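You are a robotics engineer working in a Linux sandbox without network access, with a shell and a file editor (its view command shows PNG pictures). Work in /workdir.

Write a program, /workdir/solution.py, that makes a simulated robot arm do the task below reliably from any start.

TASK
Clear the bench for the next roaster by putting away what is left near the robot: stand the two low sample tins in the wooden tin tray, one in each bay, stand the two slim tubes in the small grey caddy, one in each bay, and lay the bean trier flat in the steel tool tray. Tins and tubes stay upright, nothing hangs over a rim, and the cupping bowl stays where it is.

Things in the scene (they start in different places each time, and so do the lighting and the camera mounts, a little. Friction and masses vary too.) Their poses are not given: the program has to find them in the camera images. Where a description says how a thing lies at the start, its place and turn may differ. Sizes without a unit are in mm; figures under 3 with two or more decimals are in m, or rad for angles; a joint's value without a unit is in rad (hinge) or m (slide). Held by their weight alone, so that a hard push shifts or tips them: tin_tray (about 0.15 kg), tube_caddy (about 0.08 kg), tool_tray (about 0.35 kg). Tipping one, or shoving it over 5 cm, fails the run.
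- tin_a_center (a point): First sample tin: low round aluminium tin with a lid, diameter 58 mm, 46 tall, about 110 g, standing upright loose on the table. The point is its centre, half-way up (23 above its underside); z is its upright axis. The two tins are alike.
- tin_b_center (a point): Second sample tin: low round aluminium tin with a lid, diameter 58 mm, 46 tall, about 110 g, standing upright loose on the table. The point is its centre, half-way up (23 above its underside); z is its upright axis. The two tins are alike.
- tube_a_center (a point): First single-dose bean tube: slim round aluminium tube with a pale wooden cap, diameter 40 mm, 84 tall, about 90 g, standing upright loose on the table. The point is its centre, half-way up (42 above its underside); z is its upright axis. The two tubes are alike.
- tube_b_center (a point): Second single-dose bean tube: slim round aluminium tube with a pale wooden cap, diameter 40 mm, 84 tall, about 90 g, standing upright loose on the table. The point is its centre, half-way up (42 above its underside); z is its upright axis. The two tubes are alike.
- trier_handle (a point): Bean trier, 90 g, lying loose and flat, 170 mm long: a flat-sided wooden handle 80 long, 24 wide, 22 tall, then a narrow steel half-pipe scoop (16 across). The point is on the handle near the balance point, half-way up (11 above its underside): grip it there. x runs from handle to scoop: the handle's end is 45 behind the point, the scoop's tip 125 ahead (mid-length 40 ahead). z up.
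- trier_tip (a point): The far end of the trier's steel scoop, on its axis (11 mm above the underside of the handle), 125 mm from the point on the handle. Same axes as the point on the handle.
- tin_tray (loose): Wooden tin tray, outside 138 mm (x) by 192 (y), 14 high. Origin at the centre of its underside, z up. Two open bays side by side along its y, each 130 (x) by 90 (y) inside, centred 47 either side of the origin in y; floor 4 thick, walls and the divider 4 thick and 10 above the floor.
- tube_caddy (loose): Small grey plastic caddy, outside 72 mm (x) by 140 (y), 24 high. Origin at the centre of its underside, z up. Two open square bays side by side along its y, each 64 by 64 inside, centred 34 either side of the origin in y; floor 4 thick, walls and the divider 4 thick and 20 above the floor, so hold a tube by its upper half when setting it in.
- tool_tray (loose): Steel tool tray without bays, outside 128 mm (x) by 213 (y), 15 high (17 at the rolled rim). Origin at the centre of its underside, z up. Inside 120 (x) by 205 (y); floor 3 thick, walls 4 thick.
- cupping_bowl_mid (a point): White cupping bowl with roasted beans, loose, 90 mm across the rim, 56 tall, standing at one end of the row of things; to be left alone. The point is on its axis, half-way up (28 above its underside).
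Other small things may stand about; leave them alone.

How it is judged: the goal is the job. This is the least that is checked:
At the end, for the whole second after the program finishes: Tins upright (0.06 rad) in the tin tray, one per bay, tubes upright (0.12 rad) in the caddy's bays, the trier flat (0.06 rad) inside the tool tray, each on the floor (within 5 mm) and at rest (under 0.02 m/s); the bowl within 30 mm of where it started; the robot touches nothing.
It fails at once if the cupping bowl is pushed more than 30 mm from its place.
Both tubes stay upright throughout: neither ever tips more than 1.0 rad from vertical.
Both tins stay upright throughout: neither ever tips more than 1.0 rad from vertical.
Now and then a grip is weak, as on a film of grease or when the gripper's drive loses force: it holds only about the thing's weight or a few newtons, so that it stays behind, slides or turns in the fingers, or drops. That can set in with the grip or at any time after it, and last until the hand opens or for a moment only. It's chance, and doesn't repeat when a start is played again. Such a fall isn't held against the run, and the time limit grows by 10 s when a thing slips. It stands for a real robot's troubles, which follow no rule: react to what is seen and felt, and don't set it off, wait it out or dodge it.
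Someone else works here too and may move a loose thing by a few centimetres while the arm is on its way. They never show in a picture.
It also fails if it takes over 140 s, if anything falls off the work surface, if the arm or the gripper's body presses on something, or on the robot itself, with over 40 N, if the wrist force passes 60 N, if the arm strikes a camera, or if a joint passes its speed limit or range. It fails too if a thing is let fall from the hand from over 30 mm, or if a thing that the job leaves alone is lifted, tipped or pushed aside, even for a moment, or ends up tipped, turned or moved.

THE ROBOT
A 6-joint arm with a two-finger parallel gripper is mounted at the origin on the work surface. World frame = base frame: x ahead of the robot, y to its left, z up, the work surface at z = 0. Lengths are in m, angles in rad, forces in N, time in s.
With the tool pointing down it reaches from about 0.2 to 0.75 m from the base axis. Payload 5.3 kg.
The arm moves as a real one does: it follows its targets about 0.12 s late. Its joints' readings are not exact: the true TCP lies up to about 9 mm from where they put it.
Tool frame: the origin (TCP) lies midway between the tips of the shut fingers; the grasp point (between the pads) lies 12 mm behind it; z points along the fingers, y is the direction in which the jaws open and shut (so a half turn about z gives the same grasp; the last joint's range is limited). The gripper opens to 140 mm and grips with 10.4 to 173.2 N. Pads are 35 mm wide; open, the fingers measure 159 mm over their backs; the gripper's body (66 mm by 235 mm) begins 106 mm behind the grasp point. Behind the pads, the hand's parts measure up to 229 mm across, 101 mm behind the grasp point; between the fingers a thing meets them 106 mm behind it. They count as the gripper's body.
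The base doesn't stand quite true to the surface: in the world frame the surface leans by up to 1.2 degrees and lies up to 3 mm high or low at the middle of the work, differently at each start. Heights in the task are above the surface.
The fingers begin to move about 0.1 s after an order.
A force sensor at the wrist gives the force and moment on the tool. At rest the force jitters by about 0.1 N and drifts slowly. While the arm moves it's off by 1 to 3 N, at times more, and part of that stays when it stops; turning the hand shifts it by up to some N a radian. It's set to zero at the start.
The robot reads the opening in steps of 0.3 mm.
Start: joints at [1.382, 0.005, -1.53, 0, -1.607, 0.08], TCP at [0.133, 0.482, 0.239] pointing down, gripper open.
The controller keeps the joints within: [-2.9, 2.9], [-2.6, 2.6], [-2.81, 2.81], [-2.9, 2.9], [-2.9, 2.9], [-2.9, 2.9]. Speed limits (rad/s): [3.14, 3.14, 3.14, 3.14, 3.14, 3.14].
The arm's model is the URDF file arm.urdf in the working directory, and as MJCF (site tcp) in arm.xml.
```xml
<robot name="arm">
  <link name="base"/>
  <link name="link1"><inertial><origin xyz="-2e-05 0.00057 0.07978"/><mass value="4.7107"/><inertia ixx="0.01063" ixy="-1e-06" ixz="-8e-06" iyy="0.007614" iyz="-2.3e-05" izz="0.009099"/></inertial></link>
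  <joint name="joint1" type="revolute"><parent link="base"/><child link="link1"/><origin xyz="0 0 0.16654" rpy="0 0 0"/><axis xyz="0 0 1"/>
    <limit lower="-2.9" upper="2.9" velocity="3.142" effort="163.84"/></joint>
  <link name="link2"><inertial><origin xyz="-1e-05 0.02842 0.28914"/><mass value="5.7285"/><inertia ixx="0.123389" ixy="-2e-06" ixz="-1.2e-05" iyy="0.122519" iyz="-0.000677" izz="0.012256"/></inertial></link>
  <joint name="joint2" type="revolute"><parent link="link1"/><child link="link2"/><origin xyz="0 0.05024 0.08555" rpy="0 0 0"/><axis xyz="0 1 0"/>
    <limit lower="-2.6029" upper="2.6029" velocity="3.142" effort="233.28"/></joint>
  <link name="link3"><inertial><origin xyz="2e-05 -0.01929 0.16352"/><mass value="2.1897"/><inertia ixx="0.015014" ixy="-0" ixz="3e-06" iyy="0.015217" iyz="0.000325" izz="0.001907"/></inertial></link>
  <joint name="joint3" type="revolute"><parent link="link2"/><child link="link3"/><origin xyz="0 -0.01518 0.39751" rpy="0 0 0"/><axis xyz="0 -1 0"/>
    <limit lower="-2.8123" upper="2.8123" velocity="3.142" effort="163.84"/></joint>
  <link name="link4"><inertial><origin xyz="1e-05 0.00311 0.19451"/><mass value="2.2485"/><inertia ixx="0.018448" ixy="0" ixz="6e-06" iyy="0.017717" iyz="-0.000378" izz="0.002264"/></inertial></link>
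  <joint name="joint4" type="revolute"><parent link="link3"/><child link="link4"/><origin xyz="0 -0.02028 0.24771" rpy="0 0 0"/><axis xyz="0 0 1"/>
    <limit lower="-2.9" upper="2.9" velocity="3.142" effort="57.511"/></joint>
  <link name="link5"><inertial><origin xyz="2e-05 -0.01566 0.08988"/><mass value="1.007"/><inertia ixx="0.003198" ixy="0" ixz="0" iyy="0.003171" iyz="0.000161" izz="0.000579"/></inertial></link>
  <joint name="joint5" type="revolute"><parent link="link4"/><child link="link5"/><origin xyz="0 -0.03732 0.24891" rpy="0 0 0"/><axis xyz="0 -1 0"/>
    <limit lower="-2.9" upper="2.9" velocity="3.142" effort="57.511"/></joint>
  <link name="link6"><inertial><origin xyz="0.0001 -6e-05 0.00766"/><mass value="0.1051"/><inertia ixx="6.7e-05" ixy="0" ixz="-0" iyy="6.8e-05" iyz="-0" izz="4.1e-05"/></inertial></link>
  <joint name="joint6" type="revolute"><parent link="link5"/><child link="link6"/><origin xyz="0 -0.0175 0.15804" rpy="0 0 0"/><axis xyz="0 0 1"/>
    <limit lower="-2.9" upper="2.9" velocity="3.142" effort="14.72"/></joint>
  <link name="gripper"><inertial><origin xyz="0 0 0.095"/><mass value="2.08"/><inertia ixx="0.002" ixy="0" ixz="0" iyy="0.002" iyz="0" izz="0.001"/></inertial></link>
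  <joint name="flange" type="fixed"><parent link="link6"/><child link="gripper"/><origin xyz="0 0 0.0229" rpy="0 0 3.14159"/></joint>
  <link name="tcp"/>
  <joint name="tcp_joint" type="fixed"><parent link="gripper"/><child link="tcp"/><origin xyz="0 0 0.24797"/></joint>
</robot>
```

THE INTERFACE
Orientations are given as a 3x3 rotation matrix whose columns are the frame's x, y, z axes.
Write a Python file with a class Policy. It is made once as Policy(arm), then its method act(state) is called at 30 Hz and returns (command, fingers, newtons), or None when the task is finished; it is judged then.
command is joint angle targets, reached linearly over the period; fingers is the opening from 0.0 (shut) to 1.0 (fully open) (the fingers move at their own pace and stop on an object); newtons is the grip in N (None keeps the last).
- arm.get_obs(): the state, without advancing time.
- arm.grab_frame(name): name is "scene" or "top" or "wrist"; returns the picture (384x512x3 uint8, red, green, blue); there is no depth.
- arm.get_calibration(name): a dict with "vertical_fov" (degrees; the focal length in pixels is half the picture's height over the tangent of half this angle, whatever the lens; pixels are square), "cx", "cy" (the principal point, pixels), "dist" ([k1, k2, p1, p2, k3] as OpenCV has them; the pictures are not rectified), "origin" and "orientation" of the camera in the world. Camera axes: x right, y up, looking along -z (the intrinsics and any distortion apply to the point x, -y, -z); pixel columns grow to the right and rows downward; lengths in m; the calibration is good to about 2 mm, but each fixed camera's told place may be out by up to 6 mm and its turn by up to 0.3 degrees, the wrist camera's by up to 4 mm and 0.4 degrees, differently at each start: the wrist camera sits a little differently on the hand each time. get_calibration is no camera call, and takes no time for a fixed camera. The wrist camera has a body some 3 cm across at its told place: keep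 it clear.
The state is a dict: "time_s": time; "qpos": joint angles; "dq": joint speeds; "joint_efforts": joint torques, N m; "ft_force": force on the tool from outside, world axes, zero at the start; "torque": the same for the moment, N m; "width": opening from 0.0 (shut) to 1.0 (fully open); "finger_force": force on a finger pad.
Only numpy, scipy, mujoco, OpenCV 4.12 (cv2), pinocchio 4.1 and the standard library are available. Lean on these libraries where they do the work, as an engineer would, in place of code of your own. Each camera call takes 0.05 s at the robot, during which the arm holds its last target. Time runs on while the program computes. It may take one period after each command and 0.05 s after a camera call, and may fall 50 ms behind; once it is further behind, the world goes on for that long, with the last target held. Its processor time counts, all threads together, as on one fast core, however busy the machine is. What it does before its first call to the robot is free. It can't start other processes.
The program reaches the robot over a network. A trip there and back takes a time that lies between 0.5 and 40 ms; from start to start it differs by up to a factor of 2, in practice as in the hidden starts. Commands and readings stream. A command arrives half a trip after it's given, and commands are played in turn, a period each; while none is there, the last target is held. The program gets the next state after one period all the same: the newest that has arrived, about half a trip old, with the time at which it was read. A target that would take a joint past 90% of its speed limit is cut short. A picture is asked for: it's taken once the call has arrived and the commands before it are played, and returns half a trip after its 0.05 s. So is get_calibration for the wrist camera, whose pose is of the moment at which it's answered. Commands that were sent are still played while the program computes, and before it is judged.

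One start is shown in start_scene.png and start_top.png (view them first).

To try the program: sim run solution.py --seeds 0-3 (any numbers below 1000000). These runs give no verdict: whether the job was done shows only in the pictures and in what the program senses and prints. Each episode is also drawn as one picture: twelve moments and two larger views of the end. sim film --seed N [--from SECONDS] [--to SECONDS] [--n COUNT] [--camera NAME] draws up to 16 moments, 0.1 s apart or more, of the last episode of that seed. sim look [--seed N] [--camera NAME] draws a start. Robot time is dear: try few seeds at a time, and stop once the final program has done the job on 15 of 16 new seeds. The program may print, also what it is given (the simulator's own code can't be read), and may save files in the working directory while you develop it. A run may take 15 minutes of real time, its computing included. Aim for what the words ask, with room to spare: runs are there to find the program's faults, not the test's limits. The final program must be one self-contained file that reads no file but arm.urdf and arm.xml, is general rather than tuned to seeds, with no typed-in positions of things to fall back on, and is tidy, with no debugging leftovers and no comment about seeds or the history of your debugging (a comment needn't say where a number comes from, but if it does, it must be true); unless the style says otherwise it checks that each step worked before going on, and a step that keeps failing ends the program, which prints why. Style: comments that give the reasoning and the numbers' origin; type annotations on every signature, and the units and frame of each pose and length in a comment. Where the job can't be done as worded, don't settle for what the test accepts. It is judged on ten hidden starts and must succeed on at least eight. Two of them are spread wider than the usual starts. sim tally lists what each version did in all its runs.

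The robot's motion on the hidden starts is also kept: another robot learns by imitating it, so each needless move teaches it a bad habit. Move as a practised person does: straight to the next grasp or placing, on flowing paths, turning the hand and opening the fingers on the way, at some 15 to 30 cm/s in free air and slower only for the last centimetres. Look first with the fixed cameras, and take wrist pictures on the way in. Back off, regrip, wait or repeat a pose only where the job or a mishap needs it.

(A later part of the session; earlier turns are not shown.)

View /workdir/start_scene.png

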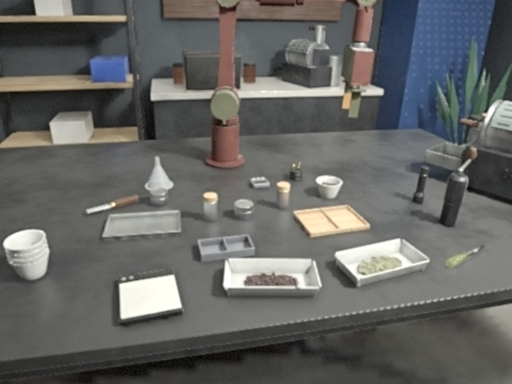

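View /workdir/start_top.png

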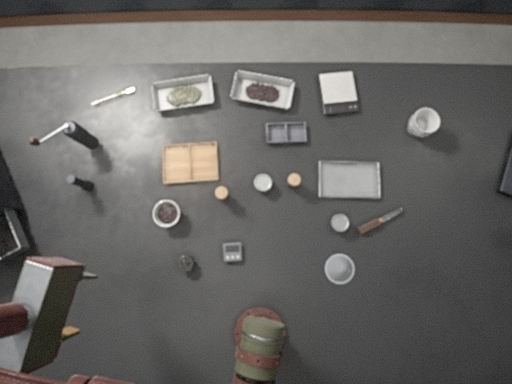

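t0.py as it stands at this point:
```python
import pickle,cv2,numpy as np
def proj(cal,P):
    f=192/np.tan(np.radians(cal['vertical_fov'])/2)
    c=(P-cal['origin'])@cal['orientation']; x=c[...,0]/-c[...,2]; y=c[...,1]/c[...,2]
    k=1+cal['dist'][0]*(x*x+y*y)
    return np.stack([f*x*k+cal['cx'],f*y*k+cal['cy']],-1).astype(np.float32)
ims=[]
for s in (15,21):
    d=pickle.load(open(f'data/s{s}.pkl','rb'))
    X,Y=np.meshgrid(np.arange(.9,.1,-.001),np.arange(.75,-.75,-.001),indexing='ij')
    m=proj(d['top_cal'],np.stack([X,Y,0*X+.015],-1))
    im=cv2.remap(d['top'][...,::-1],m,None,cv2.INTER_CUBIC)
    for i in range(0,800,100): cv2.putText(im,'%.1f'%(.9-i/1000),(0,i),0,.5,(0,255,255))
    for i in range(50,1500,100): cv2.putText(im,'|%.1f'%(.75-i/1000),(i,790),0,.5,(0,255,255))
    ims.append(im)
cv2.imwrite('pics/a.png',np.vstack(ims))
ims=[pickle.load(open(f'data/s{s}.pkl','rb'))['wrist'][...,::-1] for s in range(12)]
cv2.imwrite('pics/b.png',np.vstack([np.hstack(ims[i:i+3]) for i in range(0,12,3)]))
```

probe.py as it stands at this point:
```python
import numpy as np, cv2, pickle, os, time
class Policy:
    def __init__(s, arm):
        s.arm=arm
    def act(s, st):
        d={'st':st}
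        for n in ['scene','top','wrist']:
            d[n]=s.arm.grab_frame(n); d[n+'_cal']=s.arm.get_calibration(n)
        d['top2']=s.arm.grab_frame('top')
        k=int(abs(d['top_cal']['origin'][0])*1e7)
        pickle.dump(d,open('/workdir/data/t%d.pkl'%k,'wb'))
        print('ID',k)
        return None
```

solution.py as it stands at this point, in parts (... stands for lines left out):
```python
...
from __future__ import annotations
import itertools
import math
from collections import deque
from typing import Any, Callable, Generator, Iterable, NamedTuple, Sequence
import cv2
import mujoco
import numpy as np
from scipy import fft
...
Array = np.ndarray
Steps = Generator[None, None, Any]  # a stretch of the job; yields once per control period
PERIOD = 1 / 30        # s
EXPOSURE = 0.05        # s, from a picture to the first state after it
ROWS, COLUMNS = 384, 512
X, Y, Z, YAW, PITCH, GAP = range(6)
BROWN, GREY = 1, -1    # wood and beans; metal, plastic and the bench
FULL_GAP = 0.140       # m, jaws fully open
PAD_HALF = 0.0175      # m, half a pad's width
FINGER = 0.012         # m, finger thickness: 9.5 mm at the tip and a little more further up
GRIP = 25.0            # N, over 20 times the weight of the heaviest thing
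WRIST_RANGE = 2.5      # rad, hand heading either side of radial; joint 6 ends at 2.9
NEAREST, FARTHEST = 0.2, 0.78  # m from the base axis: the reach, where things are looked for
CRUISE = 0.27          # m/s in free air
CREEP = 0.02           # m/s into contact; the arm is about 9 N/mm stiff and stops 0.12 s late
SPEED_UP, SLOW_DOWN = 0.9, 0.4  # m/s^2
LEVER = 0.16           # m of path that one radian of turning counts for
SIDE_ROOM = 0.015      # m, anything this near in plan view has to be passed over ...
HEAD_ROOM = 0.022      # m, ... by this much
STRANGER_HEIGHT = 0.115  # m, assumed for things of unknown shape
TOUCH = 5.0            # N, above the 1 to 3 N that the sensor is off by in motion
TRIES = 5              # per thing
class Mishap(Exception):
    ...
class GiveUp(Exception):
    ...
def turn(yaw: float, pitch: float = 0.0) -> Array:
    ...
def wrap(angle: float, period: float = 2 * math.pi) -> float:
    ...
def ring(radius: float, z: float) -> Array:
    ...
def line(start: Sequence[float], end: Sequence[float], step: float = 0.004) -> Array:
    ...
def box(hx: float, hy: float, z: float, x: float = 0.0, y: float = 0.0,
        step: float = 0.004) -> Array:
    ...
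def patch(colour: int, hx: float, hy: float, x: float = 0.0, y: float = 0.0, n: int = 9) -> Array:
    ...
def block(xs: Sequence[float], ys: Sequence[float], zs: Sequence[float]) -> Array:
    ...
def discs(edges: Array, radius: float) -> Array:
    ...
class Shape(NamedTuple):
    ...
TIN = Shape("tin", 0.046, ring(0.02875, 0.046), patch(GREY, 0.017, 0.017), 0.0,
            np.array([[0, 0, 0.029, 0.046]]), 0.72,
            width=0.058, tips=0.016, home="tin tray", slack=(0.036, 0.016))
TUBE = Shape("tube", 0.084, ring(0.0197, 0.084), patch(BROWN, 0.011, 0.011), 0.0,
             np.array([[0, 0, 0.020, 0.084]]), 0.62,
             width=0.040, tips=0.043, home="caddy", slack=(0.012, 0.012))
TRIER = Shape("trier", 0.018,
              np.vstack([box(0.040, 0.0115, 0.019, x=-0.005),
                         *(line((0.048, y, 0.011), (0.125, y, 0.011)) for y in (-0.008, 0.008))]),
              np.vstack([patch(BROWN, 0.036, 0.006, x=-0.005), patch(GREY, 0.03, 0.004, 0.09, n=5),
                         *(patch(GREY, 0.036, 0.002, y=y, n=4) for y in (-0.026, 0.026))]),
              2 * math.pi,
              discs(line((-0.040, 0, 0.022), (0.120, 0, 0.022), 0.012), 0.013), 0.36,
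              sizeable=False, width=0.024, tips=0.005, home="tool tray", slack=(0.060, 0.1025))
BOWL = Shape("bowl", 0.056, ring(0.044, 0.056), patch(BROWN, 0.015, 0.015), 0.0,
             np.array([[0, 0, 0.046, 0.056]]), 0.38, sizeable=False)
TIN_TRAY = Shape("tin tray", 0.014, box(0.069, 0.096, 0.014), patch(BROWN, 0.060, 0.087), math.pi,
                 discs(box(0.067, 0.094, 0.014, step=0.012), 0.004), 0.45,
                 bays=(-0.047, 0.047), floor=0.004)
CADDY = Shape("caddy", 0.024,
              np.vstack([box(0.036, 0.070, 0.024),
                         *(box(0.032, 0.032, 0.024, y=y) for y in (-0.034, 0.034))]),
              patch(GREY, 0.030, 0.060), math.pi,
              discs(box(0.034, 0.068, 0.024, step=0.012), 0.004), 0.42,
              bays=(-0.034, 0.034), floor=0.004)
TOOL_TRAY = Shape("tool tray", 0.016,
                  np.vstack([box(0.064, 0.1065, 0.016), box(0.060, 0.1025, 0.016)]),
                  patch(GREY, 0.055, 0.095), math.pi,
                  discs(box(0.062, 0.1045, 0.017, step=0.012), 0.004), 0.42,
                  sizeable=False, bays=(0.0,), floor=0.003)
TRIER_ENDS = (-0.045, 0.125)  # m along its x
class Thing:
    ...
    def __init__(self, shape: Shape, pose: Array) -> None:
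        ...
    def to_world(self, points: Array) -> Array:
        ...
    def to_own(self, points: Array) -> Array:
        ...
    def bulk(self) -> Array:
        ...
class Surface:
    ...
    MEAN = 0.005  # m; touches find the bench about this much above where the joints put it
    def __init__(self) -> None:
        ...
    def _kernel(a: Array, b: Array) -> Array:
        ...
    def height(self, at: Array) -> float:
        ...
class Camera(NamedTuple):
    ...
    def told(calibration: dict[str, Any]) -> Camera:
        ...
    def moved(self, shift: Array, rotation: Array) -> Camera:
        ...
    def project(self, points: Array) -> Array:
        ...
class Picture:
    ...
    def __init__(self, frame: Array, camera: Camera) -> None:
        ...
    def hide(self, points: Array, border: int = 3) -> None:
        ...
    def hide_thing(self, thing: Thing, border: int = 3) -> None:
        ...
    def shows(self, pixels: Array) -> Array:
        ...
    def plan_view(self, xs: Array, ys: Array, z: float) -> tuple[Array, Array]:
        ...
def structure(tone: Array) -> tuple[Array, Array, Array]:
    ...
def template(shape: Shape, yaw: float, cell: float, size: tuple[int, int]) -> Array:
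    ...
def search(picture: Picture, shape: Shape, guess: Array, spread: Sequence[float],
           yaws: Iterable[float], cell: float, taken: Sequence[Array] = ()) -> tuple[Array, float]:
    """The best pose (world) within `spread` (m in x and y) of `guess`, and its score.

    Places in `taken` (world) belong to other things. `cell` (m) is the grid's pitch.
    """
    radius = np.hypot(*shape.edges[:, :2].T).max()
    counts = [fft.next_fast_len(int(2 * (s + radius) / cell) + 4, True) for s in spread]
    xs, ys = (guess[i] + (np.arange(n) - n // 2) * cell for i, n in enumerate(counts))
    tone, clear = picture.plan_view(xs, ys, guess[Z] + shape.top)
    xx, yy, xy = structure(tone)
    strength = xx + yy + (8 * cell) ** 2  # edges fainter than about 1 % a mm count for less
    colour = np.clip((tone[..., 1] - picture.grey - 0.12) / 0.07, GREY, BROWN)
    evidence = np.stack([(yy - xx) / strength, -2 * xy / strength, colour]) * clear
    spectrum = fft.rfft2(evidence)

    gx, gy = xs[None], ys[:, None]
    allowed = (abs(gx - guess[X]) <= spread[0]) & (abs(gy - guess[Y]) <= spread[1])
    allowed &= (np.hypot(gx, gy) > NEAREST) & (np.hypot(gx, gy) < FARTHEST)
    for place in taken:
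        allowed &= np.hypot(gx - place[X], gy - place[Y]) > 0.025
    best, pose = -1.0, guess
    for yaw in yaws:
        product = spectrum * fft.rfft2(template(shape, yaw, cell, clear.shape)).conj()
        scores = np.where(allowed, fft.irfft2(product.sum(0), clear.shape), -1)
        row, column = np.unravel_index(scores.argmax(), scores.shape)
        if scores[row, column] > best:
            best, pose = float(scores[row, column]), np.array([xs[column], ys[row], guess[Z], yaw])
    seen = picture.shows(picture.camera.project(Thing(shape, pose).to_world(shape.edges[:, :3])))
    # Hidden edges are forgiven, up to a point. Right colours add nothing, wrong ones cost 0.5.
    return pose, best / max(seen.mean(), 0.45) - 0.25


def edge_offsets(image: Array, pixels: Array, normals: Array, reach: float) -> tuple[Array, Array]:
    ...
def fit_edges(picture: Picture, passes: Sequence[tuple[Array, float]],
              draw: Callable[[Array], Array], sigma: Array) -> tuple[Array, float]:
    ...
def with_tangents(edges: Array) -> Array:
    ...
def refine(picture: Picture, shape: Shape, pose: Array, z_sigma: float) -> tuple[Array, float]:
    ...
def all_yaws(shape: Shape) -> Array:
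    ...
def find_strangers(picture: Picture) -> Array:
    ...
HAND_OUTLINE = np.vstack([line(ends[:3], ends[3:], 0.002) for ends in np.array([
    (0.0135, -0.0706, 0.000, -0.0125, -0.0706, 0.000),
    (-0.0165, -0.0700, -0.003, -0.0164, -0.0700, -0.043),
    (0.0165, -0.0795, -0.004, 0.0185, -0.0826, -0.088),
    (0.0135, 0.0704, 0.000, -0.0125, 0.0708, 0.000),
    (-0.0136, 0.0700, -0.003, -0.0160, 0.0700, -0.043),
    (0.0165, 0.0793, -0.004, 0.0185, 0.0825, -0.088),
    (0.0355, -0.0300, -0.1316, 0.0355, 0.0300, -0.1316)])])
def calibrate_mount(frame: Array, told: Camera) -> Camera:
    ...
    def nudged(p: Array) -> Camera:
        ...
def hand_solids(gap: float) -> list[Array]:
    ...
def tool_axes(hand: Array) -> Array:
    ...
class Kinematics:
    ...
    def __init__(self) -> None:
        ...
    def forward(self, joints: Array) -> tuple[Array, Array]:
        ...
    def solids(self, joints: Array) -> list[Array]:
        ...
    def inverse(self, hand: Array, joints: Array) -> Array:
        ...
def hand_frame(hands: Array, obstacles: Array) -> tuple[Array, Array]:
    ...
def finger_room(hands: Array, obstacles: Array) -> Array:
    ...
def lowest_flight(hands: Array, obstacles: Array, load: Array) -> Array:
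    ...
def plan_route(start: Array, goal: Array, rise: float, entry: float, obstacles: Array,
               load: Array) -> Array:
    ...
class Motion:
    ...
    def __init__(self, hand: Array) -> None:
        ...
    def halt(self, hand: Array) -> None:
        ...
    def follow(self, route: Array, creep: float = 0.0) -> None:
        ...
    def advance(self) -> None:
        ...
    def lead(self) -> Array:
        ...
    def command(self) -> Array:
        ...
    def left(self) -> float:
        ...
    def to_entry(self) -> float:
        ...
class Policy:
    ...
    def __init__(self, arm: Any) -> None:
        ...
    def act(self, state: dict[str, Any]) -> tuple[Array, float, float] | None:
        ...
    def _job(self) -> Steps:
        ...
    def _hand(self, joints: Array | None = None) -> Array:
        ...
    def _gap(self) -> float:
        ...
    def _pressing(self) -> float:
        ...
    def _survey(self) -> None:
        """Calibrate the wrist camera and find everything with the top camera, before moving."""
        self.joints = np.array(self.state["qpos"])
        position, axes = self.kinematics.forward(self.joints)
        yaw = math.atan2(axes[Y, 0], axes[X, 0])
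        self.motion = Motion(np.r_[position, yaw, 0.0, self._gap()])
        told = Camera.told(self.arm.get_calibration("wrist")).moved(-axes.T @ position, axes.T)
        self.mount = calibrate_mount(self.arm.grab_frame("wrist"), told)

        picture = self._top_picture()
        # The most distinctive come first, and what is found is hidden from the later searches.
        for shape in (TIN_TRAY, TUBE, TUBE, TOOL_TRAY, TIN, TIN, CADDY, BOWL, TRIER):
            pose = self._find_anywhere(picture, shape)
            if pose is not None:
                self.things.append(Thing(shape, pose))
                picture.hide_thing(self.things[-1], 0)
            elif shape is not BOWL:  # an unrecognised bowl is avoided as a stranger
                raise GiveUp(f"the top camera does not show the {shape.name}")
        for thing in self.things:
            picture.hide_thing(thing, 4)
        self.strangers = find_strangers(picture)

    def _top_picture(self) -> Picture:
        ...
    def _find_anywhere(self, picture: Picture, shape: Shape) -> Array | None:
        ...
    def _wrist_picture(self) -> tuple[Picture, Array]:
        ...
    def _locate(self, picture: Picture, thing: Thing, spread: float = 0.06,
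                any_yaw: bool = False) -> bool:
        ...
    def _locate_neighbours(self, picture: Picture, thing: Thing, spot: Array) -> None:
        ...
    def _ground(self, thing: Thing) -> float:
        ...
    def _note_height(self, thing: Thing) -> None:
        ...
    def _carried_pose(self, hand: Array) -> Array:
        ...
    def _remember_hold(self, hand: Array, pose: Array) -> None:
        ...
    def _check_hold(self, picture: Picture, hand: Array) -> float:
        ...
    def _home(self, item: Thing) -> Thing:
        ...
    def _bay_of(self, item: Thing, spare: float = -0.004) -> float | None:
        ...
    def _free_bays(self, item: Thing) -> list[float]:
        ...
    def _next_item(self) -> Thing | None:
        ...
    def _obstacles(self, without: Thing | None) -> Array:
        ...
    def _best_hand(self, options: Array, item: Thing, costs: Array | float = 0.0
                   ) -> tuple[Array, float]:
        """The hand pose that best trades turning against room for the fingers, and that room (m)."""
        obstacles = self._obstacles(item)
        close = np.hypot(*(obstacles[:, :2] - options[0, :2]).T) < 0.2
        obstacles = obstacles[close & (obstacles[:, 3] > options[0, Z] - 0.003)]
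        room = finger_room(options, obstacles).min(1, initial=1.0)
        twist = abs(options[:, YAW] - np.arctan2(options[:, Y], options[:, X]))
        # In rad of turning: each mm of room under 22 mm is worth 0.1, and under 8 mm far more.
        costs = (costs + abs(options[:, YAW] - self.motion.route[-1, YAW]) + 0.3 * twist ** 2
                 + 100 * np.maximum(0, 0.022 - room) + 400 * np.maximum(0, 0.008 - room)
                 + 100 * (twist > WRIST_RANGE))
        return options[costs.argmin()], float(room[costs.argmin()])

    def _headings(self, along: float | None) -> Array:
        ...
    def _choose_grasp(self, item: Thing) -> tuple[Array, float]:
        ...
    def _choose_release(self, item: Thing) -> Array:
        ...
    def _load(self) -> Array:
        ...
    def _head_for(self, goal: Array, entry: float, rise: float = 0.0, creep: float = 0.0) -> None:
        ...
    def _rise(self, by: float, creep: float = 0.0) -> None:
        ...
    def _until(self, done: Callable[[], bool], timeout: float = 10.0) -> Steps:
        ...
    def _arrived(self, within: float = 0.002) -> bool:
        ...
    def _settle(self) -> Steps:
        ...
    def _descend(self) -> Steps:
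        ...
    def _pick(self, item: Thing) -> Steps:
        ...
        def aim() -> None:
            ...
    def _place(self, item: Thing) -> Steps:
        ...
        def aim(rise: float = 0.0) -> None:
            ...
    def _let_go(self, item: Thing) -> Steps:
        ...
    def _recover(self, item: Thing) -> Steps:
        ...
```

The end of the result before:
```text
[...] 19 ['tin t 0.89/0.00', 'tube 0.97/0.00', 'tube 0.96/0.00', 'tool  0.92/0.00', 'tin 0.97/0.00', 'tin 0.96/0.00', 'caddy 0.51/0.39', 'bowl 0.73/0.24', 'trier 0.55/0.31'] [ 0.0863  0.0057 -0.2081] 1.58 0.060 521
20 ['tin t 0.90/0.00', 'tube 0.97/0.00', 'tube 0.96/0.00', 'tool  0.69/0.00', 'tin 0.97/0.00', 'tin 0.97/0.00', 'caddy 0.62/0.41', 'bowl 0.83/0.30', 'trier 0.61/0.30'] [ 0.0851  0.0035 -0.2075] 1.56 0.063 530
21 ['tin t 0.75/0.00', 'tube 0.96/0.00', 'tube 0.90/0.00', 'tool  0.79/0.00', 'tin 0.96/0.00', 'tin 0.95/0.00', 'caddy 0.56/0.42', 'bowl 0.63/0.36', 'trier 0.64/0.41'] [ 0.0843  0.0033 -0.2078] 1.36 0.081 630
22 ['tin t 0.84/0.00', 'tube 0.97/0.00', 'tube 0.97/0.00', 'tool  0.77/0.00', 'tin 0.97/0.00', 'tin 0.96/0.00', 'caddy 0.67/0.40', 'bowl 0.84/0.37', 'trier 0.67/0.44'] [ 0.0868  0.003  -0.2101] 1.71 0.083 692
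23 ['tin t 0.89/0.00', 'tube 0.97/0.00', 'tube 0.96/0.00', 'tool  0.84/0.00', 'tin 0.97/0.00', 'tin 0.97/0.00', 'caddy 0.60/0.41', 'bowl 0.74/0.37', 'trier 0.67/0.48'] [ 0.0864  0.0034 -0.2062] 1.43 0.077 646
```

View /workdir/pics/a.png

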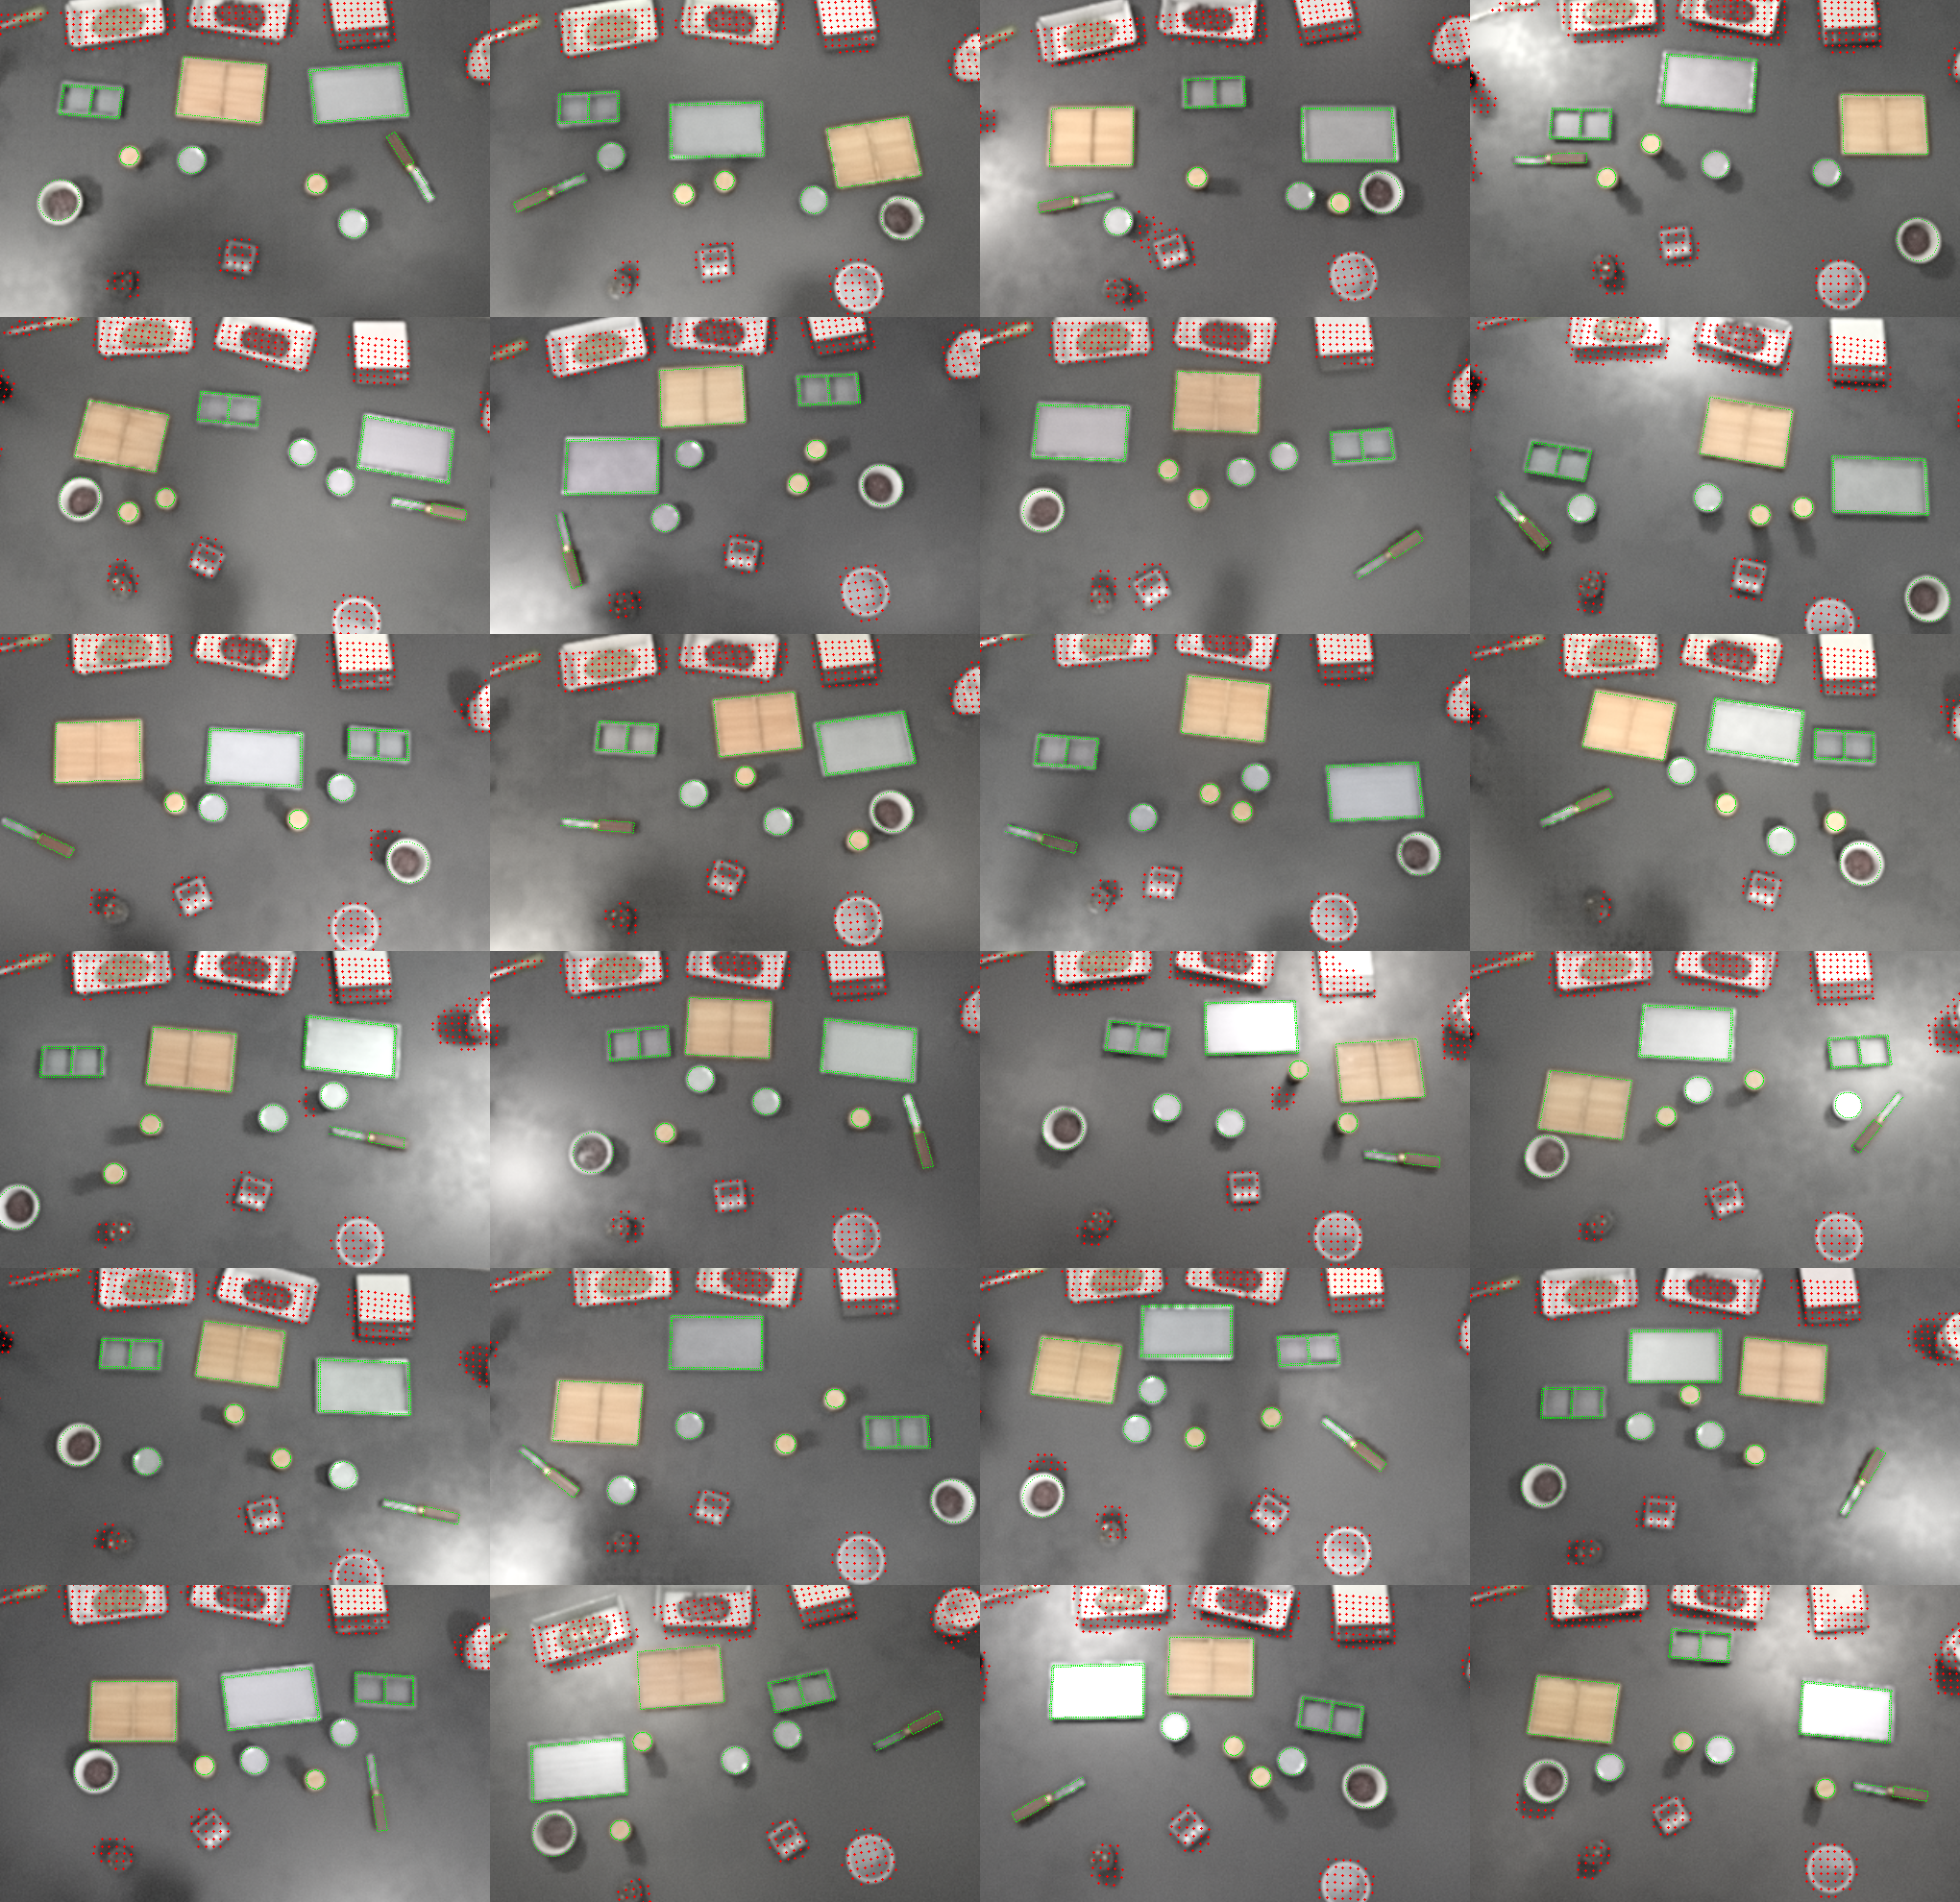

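```bash
cd /workdir; cat > t5.py <<'E'
import pickle,cv2,numpy as np,sys,types
src=open('solution.py').read()
eps,bl=sys.argv[1:3]
src=src.replace('(8 * cell) ** 2',f'({eps} * cell) ** 2').replace("xx, yy, xy = structure(tone)",f"xx, yy, xy = (cv2.GaussianBlur(t,(3,3),{bl}) for t in structure(tone))")
S=types.ModuleType('S'); sys.modules['S']=S; exec(src,S.__dict__)
class Arm:
    def __init__(s,d): s.d=d; s.k=0
    def grab_frame(s,n):
        if n=='top': s.k+=1; return s.d['top' if s.k%2 else 'top2']
        return s.d[n]
    def get_calibration(s,n): return s.d[n+'_cal']
se=S.search; log={}
def search(*a,**k):
    r=se(*a,**k); r2=se(*a,taken=[r[0]+np.array([x,y,0,0]) for x in (-.06,-.03,0,.03,.06) for y in (-.06,-.03,0,.03,.06)]); log.setdefault(a[1].name+str(len(p.things)),[]).append((r[1],r2[1],*r2[0][:2])); return r
S.search=search
for s in range(24):
    d=pickle.load(open(f'data/s{s}.pkl','rb')); p=S.Policy(Arm(d)); p.state=d['st']; p._survey()
o=f'{eps} {bl}\n'
for k,v in log.items():
    v=np.array(v); o+='   %-12s min %.2f rival max %.2f at %s margin %.2f\n'%(k,v[:,0].min(),v[:,1].max(),v[v[:,1].argmax(),2:].round(2),(v[:,0]-v[:,1]).min())
print(o)
E
export OMP_NUM_THREADS=1; for a in "8 0.1" "4 0.1" "8 0.7" "4 0.7"; do python t5.py $a & done; wait
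```

```text
4 0.1
   tin tray0    min 0.85 rival max 0.34 at [ 0.6  -0.36] margin 0.53
   tube1        min 0.96 rival max 0.98 at [ 0.44 -0.19] margin 0.00
   tube2        min 0.91 rival max 0.66 at [ 0.42 -0.32] margin 0.32
   tool tray3   min 0.72 rival max 0.54 at [ 0.72 -0.01] margin 0.24
   tin4         min 0.97 rival max 0.99 at [0.41 0.16] margin 0.00
   tin5         min 0.95 rival max 0.80 at [0.54 0.34] margin 0.18
   caddy6       min 0.59 rival max 0.47 at [ 0.32 -0.1 ] margin 0.16
   bowl7        min 0.52 rival max 0.50 at [0.5  0.26] margin 0.06
   trier8       min 0.58 rival max 0.53 at [0.6  0.09] margin 0.13

8 0.1
   tin tray0    min 0.75 rival max 0.28 at [0.54 0.25] margin 0.56
   tube1        min 0.94 rival max 0.97 at [ 0.44 -0.19] margin 0.00
   tube2        min 0.84 rival max 0.60 at [ 0.3  -0.42] margin 0.36
   tool tray3   min 0.67 rival max 0.51 at [ 0.72 -0.01] margin 0.26
   tin4         min 0.95 rival max 0.97 at [0.41 0.16] margin 0.00
   tin5         min 0.93 rival max 0.77 at [0.54 0.34] margin 0.19
   caddy6       min 0.51 rival max 0.44 at [ 0.32 -0.1 ] margin 0.12
   bowl7        min 0.48 rival max 0.38 at [ 0.21 -0.26] margin 0.14
   trier8       min 0.52 rival max 0.48 at [ 0.78 -0.06] margin 0.12

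8 0.7
   tin tray0    min 0.73 rival max 0.28 at [ 0.65 -0.26] margin 0.56
   tube1        min 0.93 rival max 0.95 at [ 0.41 -0.1 ] margin 0.00
   tube2        min 0.80 rival max 0.65 at [0.41 0.34] margin 0.28
   tool tray3   min 0.76 rival max 0.53 at [ 0.72 -0.01] margin 0.31
   tin4         min 0.94 rival max 0.96 at [0.56 0.07] margin 0.00
   tin5         min 0.92 rival max 0.74 at [0.54 0.34] margin 0.21
   caddy6       min 0.57 rival max 0.49 at [ 0.32 -0.1 ] margin 0.16
   bowl7        min 0.52 rival max 0.42 at [ 0.21 -0.26] margin 0.13
   trier8       min 0.51 rival max 0.54 at [0.71 0.14] margin 0.08

4 0.7
   tin tray0    min 0.84 rival max 0.33 at [ 0.53 -0.32] margin 0.55
   tube1        min 0.94 rival max 0.96 at [ 0.41 -0.1 ] margin 0.00
   tube2        min 0.87 rival max 0.73 at [0.41 0.34] margin 0.22
   tool tray3   min 0.81 rival max 0.56 at [ 0.72 -0.01] margin 0.32
   tin4         min 0.96 rival max 0.98 at [0.41 0.16] margin 0.00
   tin5         min 0.95 rival max 0.77 at [0.54 0.34] margin 0.20
   caddy6       min 0.64 rival max 0.52 at [ 0.32 -0.1 ] margin 0.18
   bowl7        min 0.56 rival max 0.54 at [0.5  0.26] margin 0.04
   trier8       min 0.56 rival max 0.58 at [0.65 0.13] margin 0.13
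```

```bash
cd /workdir; python - <<'E'
s=open('solution.py').read()
def R(a,b):
    global s
    assert s.count(a)>=1,a
    s=s.replace(a,b)
R("xx, yy, xy = structure(tone)\n    strength = xx + yy + (8 * cell) ** 2  # edges fainter than about 1 % a mm count for less","xx, yy, xy = (cv2.GaussianBlur(part, (3, 3), 0.55) for part in structure(tone))\n    strength = xx + yy + (6 * cell) ** 2  # edges fainter than 0.6 % a mm count for less")
R("picture.hide_thing(self.things[-1], 0)","picture.hide_thing(self.things[-1], 1)")
R('''        room = finger_room(options, obstacles).min(1, initial=1.0)
''','''        room = finger_room(options, obstacles)
        # A stranger may be just a shadow: it is shunned, but never at the cost of a known thing.
        room = np.where(obstacles[:, 3] == STRANGER_HEIGHT, 0.012 + 0.4 * np.maximum(room, -0.01),
                        room).min(1, initial=1.0)
''')
open('solution.py','w').write(s)
E
cat > tail.py <<'E'

import pickle as _pk, time as _time
_P=Policy; _se=search; _rf=refine; _EV=[]
def search(*a,**k):
    r=_se(*a,**k); _EV.append(('s',a[1].name,r[0].copy(),r[1])); return r
def refine(*a,**k):
    r=_rf(*a,**k); _EV.append(('r',a[1].name,r[0].copy(),r[1])); return r
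class _Arm:
    def __init__(s,a): s.a=a; s.rec=[]
    def grab_frame(s,n):
        r=s.a.grab_frame(n); s.rec.append(('f',n,r)); _EV.append(('f',n,len(s.rec)-1,s.t)); return r
    def get_calibration(s,n):
        r=s.a.get_calibration(n); s.rec.append(('c',n,r)); return r
    def get_obs(s):
        r=s.a.get_obs(); s.rec.append(('o',None,r)); return r
class Policy(_P):
    def __init__(s,arm): super().__init__(_Arm(arm)); s.log=[]; _EV.clear()
    def act(s,st):
        s.arm.t=st['time_s']; t=_time.process_time()
        try: r=super().act(st)
        except Exception:
            import traceback; traceback.print_exc(); print(traceback.format_exc()); r=None
        s.log.append(dict(st=st,hand=s._hand(),cmd=s.motion.command,held=s.held and s.held.shape.name,jaws=s.jaws,cpu=_time.process_time()-t,inh=s.in_hand.copy(),press=s._pressing()))
        if r is None or (len(s.log)%600==0):
            k=int([x for x in s.arm.rec if x[:2]==('c','top')][0][2]['origin'][0]*1e7)
            if r is None or len(s.log)==600: print('ID',k)
            if r is None: _pk.dump(dict(log=s.log,rec=s.arm.rec,ev=_EV),open('/workdir/data/t%d.pkl'%k,'wb'))
        if r is None:
            for t in s.things:
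                if t.shape.home:
                    h=s._home(t); print(t.shape.name,(1000*h.to_own(t.pose[:3])).round(0),'%.2f'%wrap(t.pose[3]-h.pose[3]),end='; ')
            print()
        return r
E
cat > go.sh <<'E'
cd /workdir; cat solution.py tail.py > dev.py; sim run dev.py --seeds $1 > run.log; python - <<'F'
import re,os
t=open('run.log').read()
for b in re.split(r'(?m)^(?=seed \d+:)',t):
    m=re.match(r'seed (\d+):.*?ID (\d+)',b,re.S)
    if m and os.path.exists(f'data/t{m[2]}.pkl'): os.rename(f'data/t{m[2]}.pkl',f'data/r{m[1]}.pkl')
F
grep -v -e '^    ID' -e 'printed:' -e 'drawn' run.log | sed 's/(forces smoothed.*limit)//'; grep drawn run.log | tail -1
E
cat > ev.py <<'E'
import pickle,sys,numpy as np
np.set_printoptions(precision=4,suppress=True,linewidth=200)
d=pickle.load(open(f'data/r{sys.argv[1]}.pkl','rb')); ev=d['ev']
t0,t1=(map(float,sys.argv[2:4]) if len(sys.argv)>2 else (0,999)); t=0
for i,e in enumerate(ev):
    if e[0]=='f': t=e[3]
    if not t0<=t<=t1: continue
    if e[0]=='f': print('%.2f'%t,e[1],e[2])
    elif e[0]=='r': print('     ',e[1],e[2],'score %.2f sup %.2f'%(max(x[3] for x in ev[max(i-1,0):i] if x[0]=='s'),e[3]))
    elif i+1==len(ev) or ev[i+1][0]=='f' or ev[i+1][1]!=e[1]: print('      MISS',e[1],e[2],'%.2f'%e[3])
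if len(sys.argv)>4:
    for l in d['log']:
        if t0<=l['st']['time_s']<=t1: print('%.2f'%l['st']['time_s'],l['hand'],l['cmd'][:3],l['st']['ft_force'].round(1),'%.1f'%l['st']['finger_force'],l['held'],'%.3f'%l['cpu'])
E
time bash go.sh 0-3
```

```text
seed 0: ran (31.47 s, 0.34 s of it while the program computed)
  peaks : {'wrist_N': 14.43, 'joint_speed': 0.31}
    All put away after 30.2 s.
    tube [-0. 33.  1.] -3.02; tube [ -3. -40.   5.] -3.02; tin [ 5. 58.  2.] -3.06; tin [ -1. -49.   2.] -3.06; trier [ 0. 36.  3.] -1.56; 
seed 1: ran (21.12 s, 0.37 s of it while the program computed)
  peaks : {'wrist_N': 14.07, 'joint_speed': 0.27}
    19.8 s, tube: it slides in the fingers
    Stopped at 19.8 s: no recovery
    tube [  1. -33.   4.] -0.01; tube [-200. -309.    0.] -0.01; tin [ 1. 47.  2.] -0.11; tin [ -0. -55.   3.] -0.11; trier [-149.  413.    0.] -1.16; 
seed 2: ran (21.42 s, 0.32 s of it while the program computed)
  peaks : {'wrist_N': 14.52, 'joint_speed': 0.25}; upsets: ['tin_a was moved 19 mm at 12.4 s']
    20.1 s, tin: it slides in the fingers
    Stopped at 20.1 s: no recovery
    tube [ -0. -33.   6.] -3.06; tube [ 0. 36.  4.] -3.06; tin [-1. 44.  1.] -3.04; tin [135. 477.  -9.] -3.04; trier [ 182. -652.    0.] 1.78; 
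seed 3: ran (7.12 s, 0.3 s of it while the program computed)
  peaks : {'wrist_N': 8.13, 'joint_speed': 0.24}
    5.8 s, tube: it is not where it was set down
    Stopped at 5.8 s: no recovery
    tube [ -64. -166.   -2.] -0.00; tube [  0. -34.  -1.] -0.00; tin [-103.  385.    0.] -0.01; tin [-119.  143.    0.] -0.01; trier [ 204. -315.    0.] -1.47; 
4 run
seed 3 drawn, picture: /workdir/pics/film_34_3.png

real	1m13.355s
user	0m0.133s
sys	0m0.063s
```

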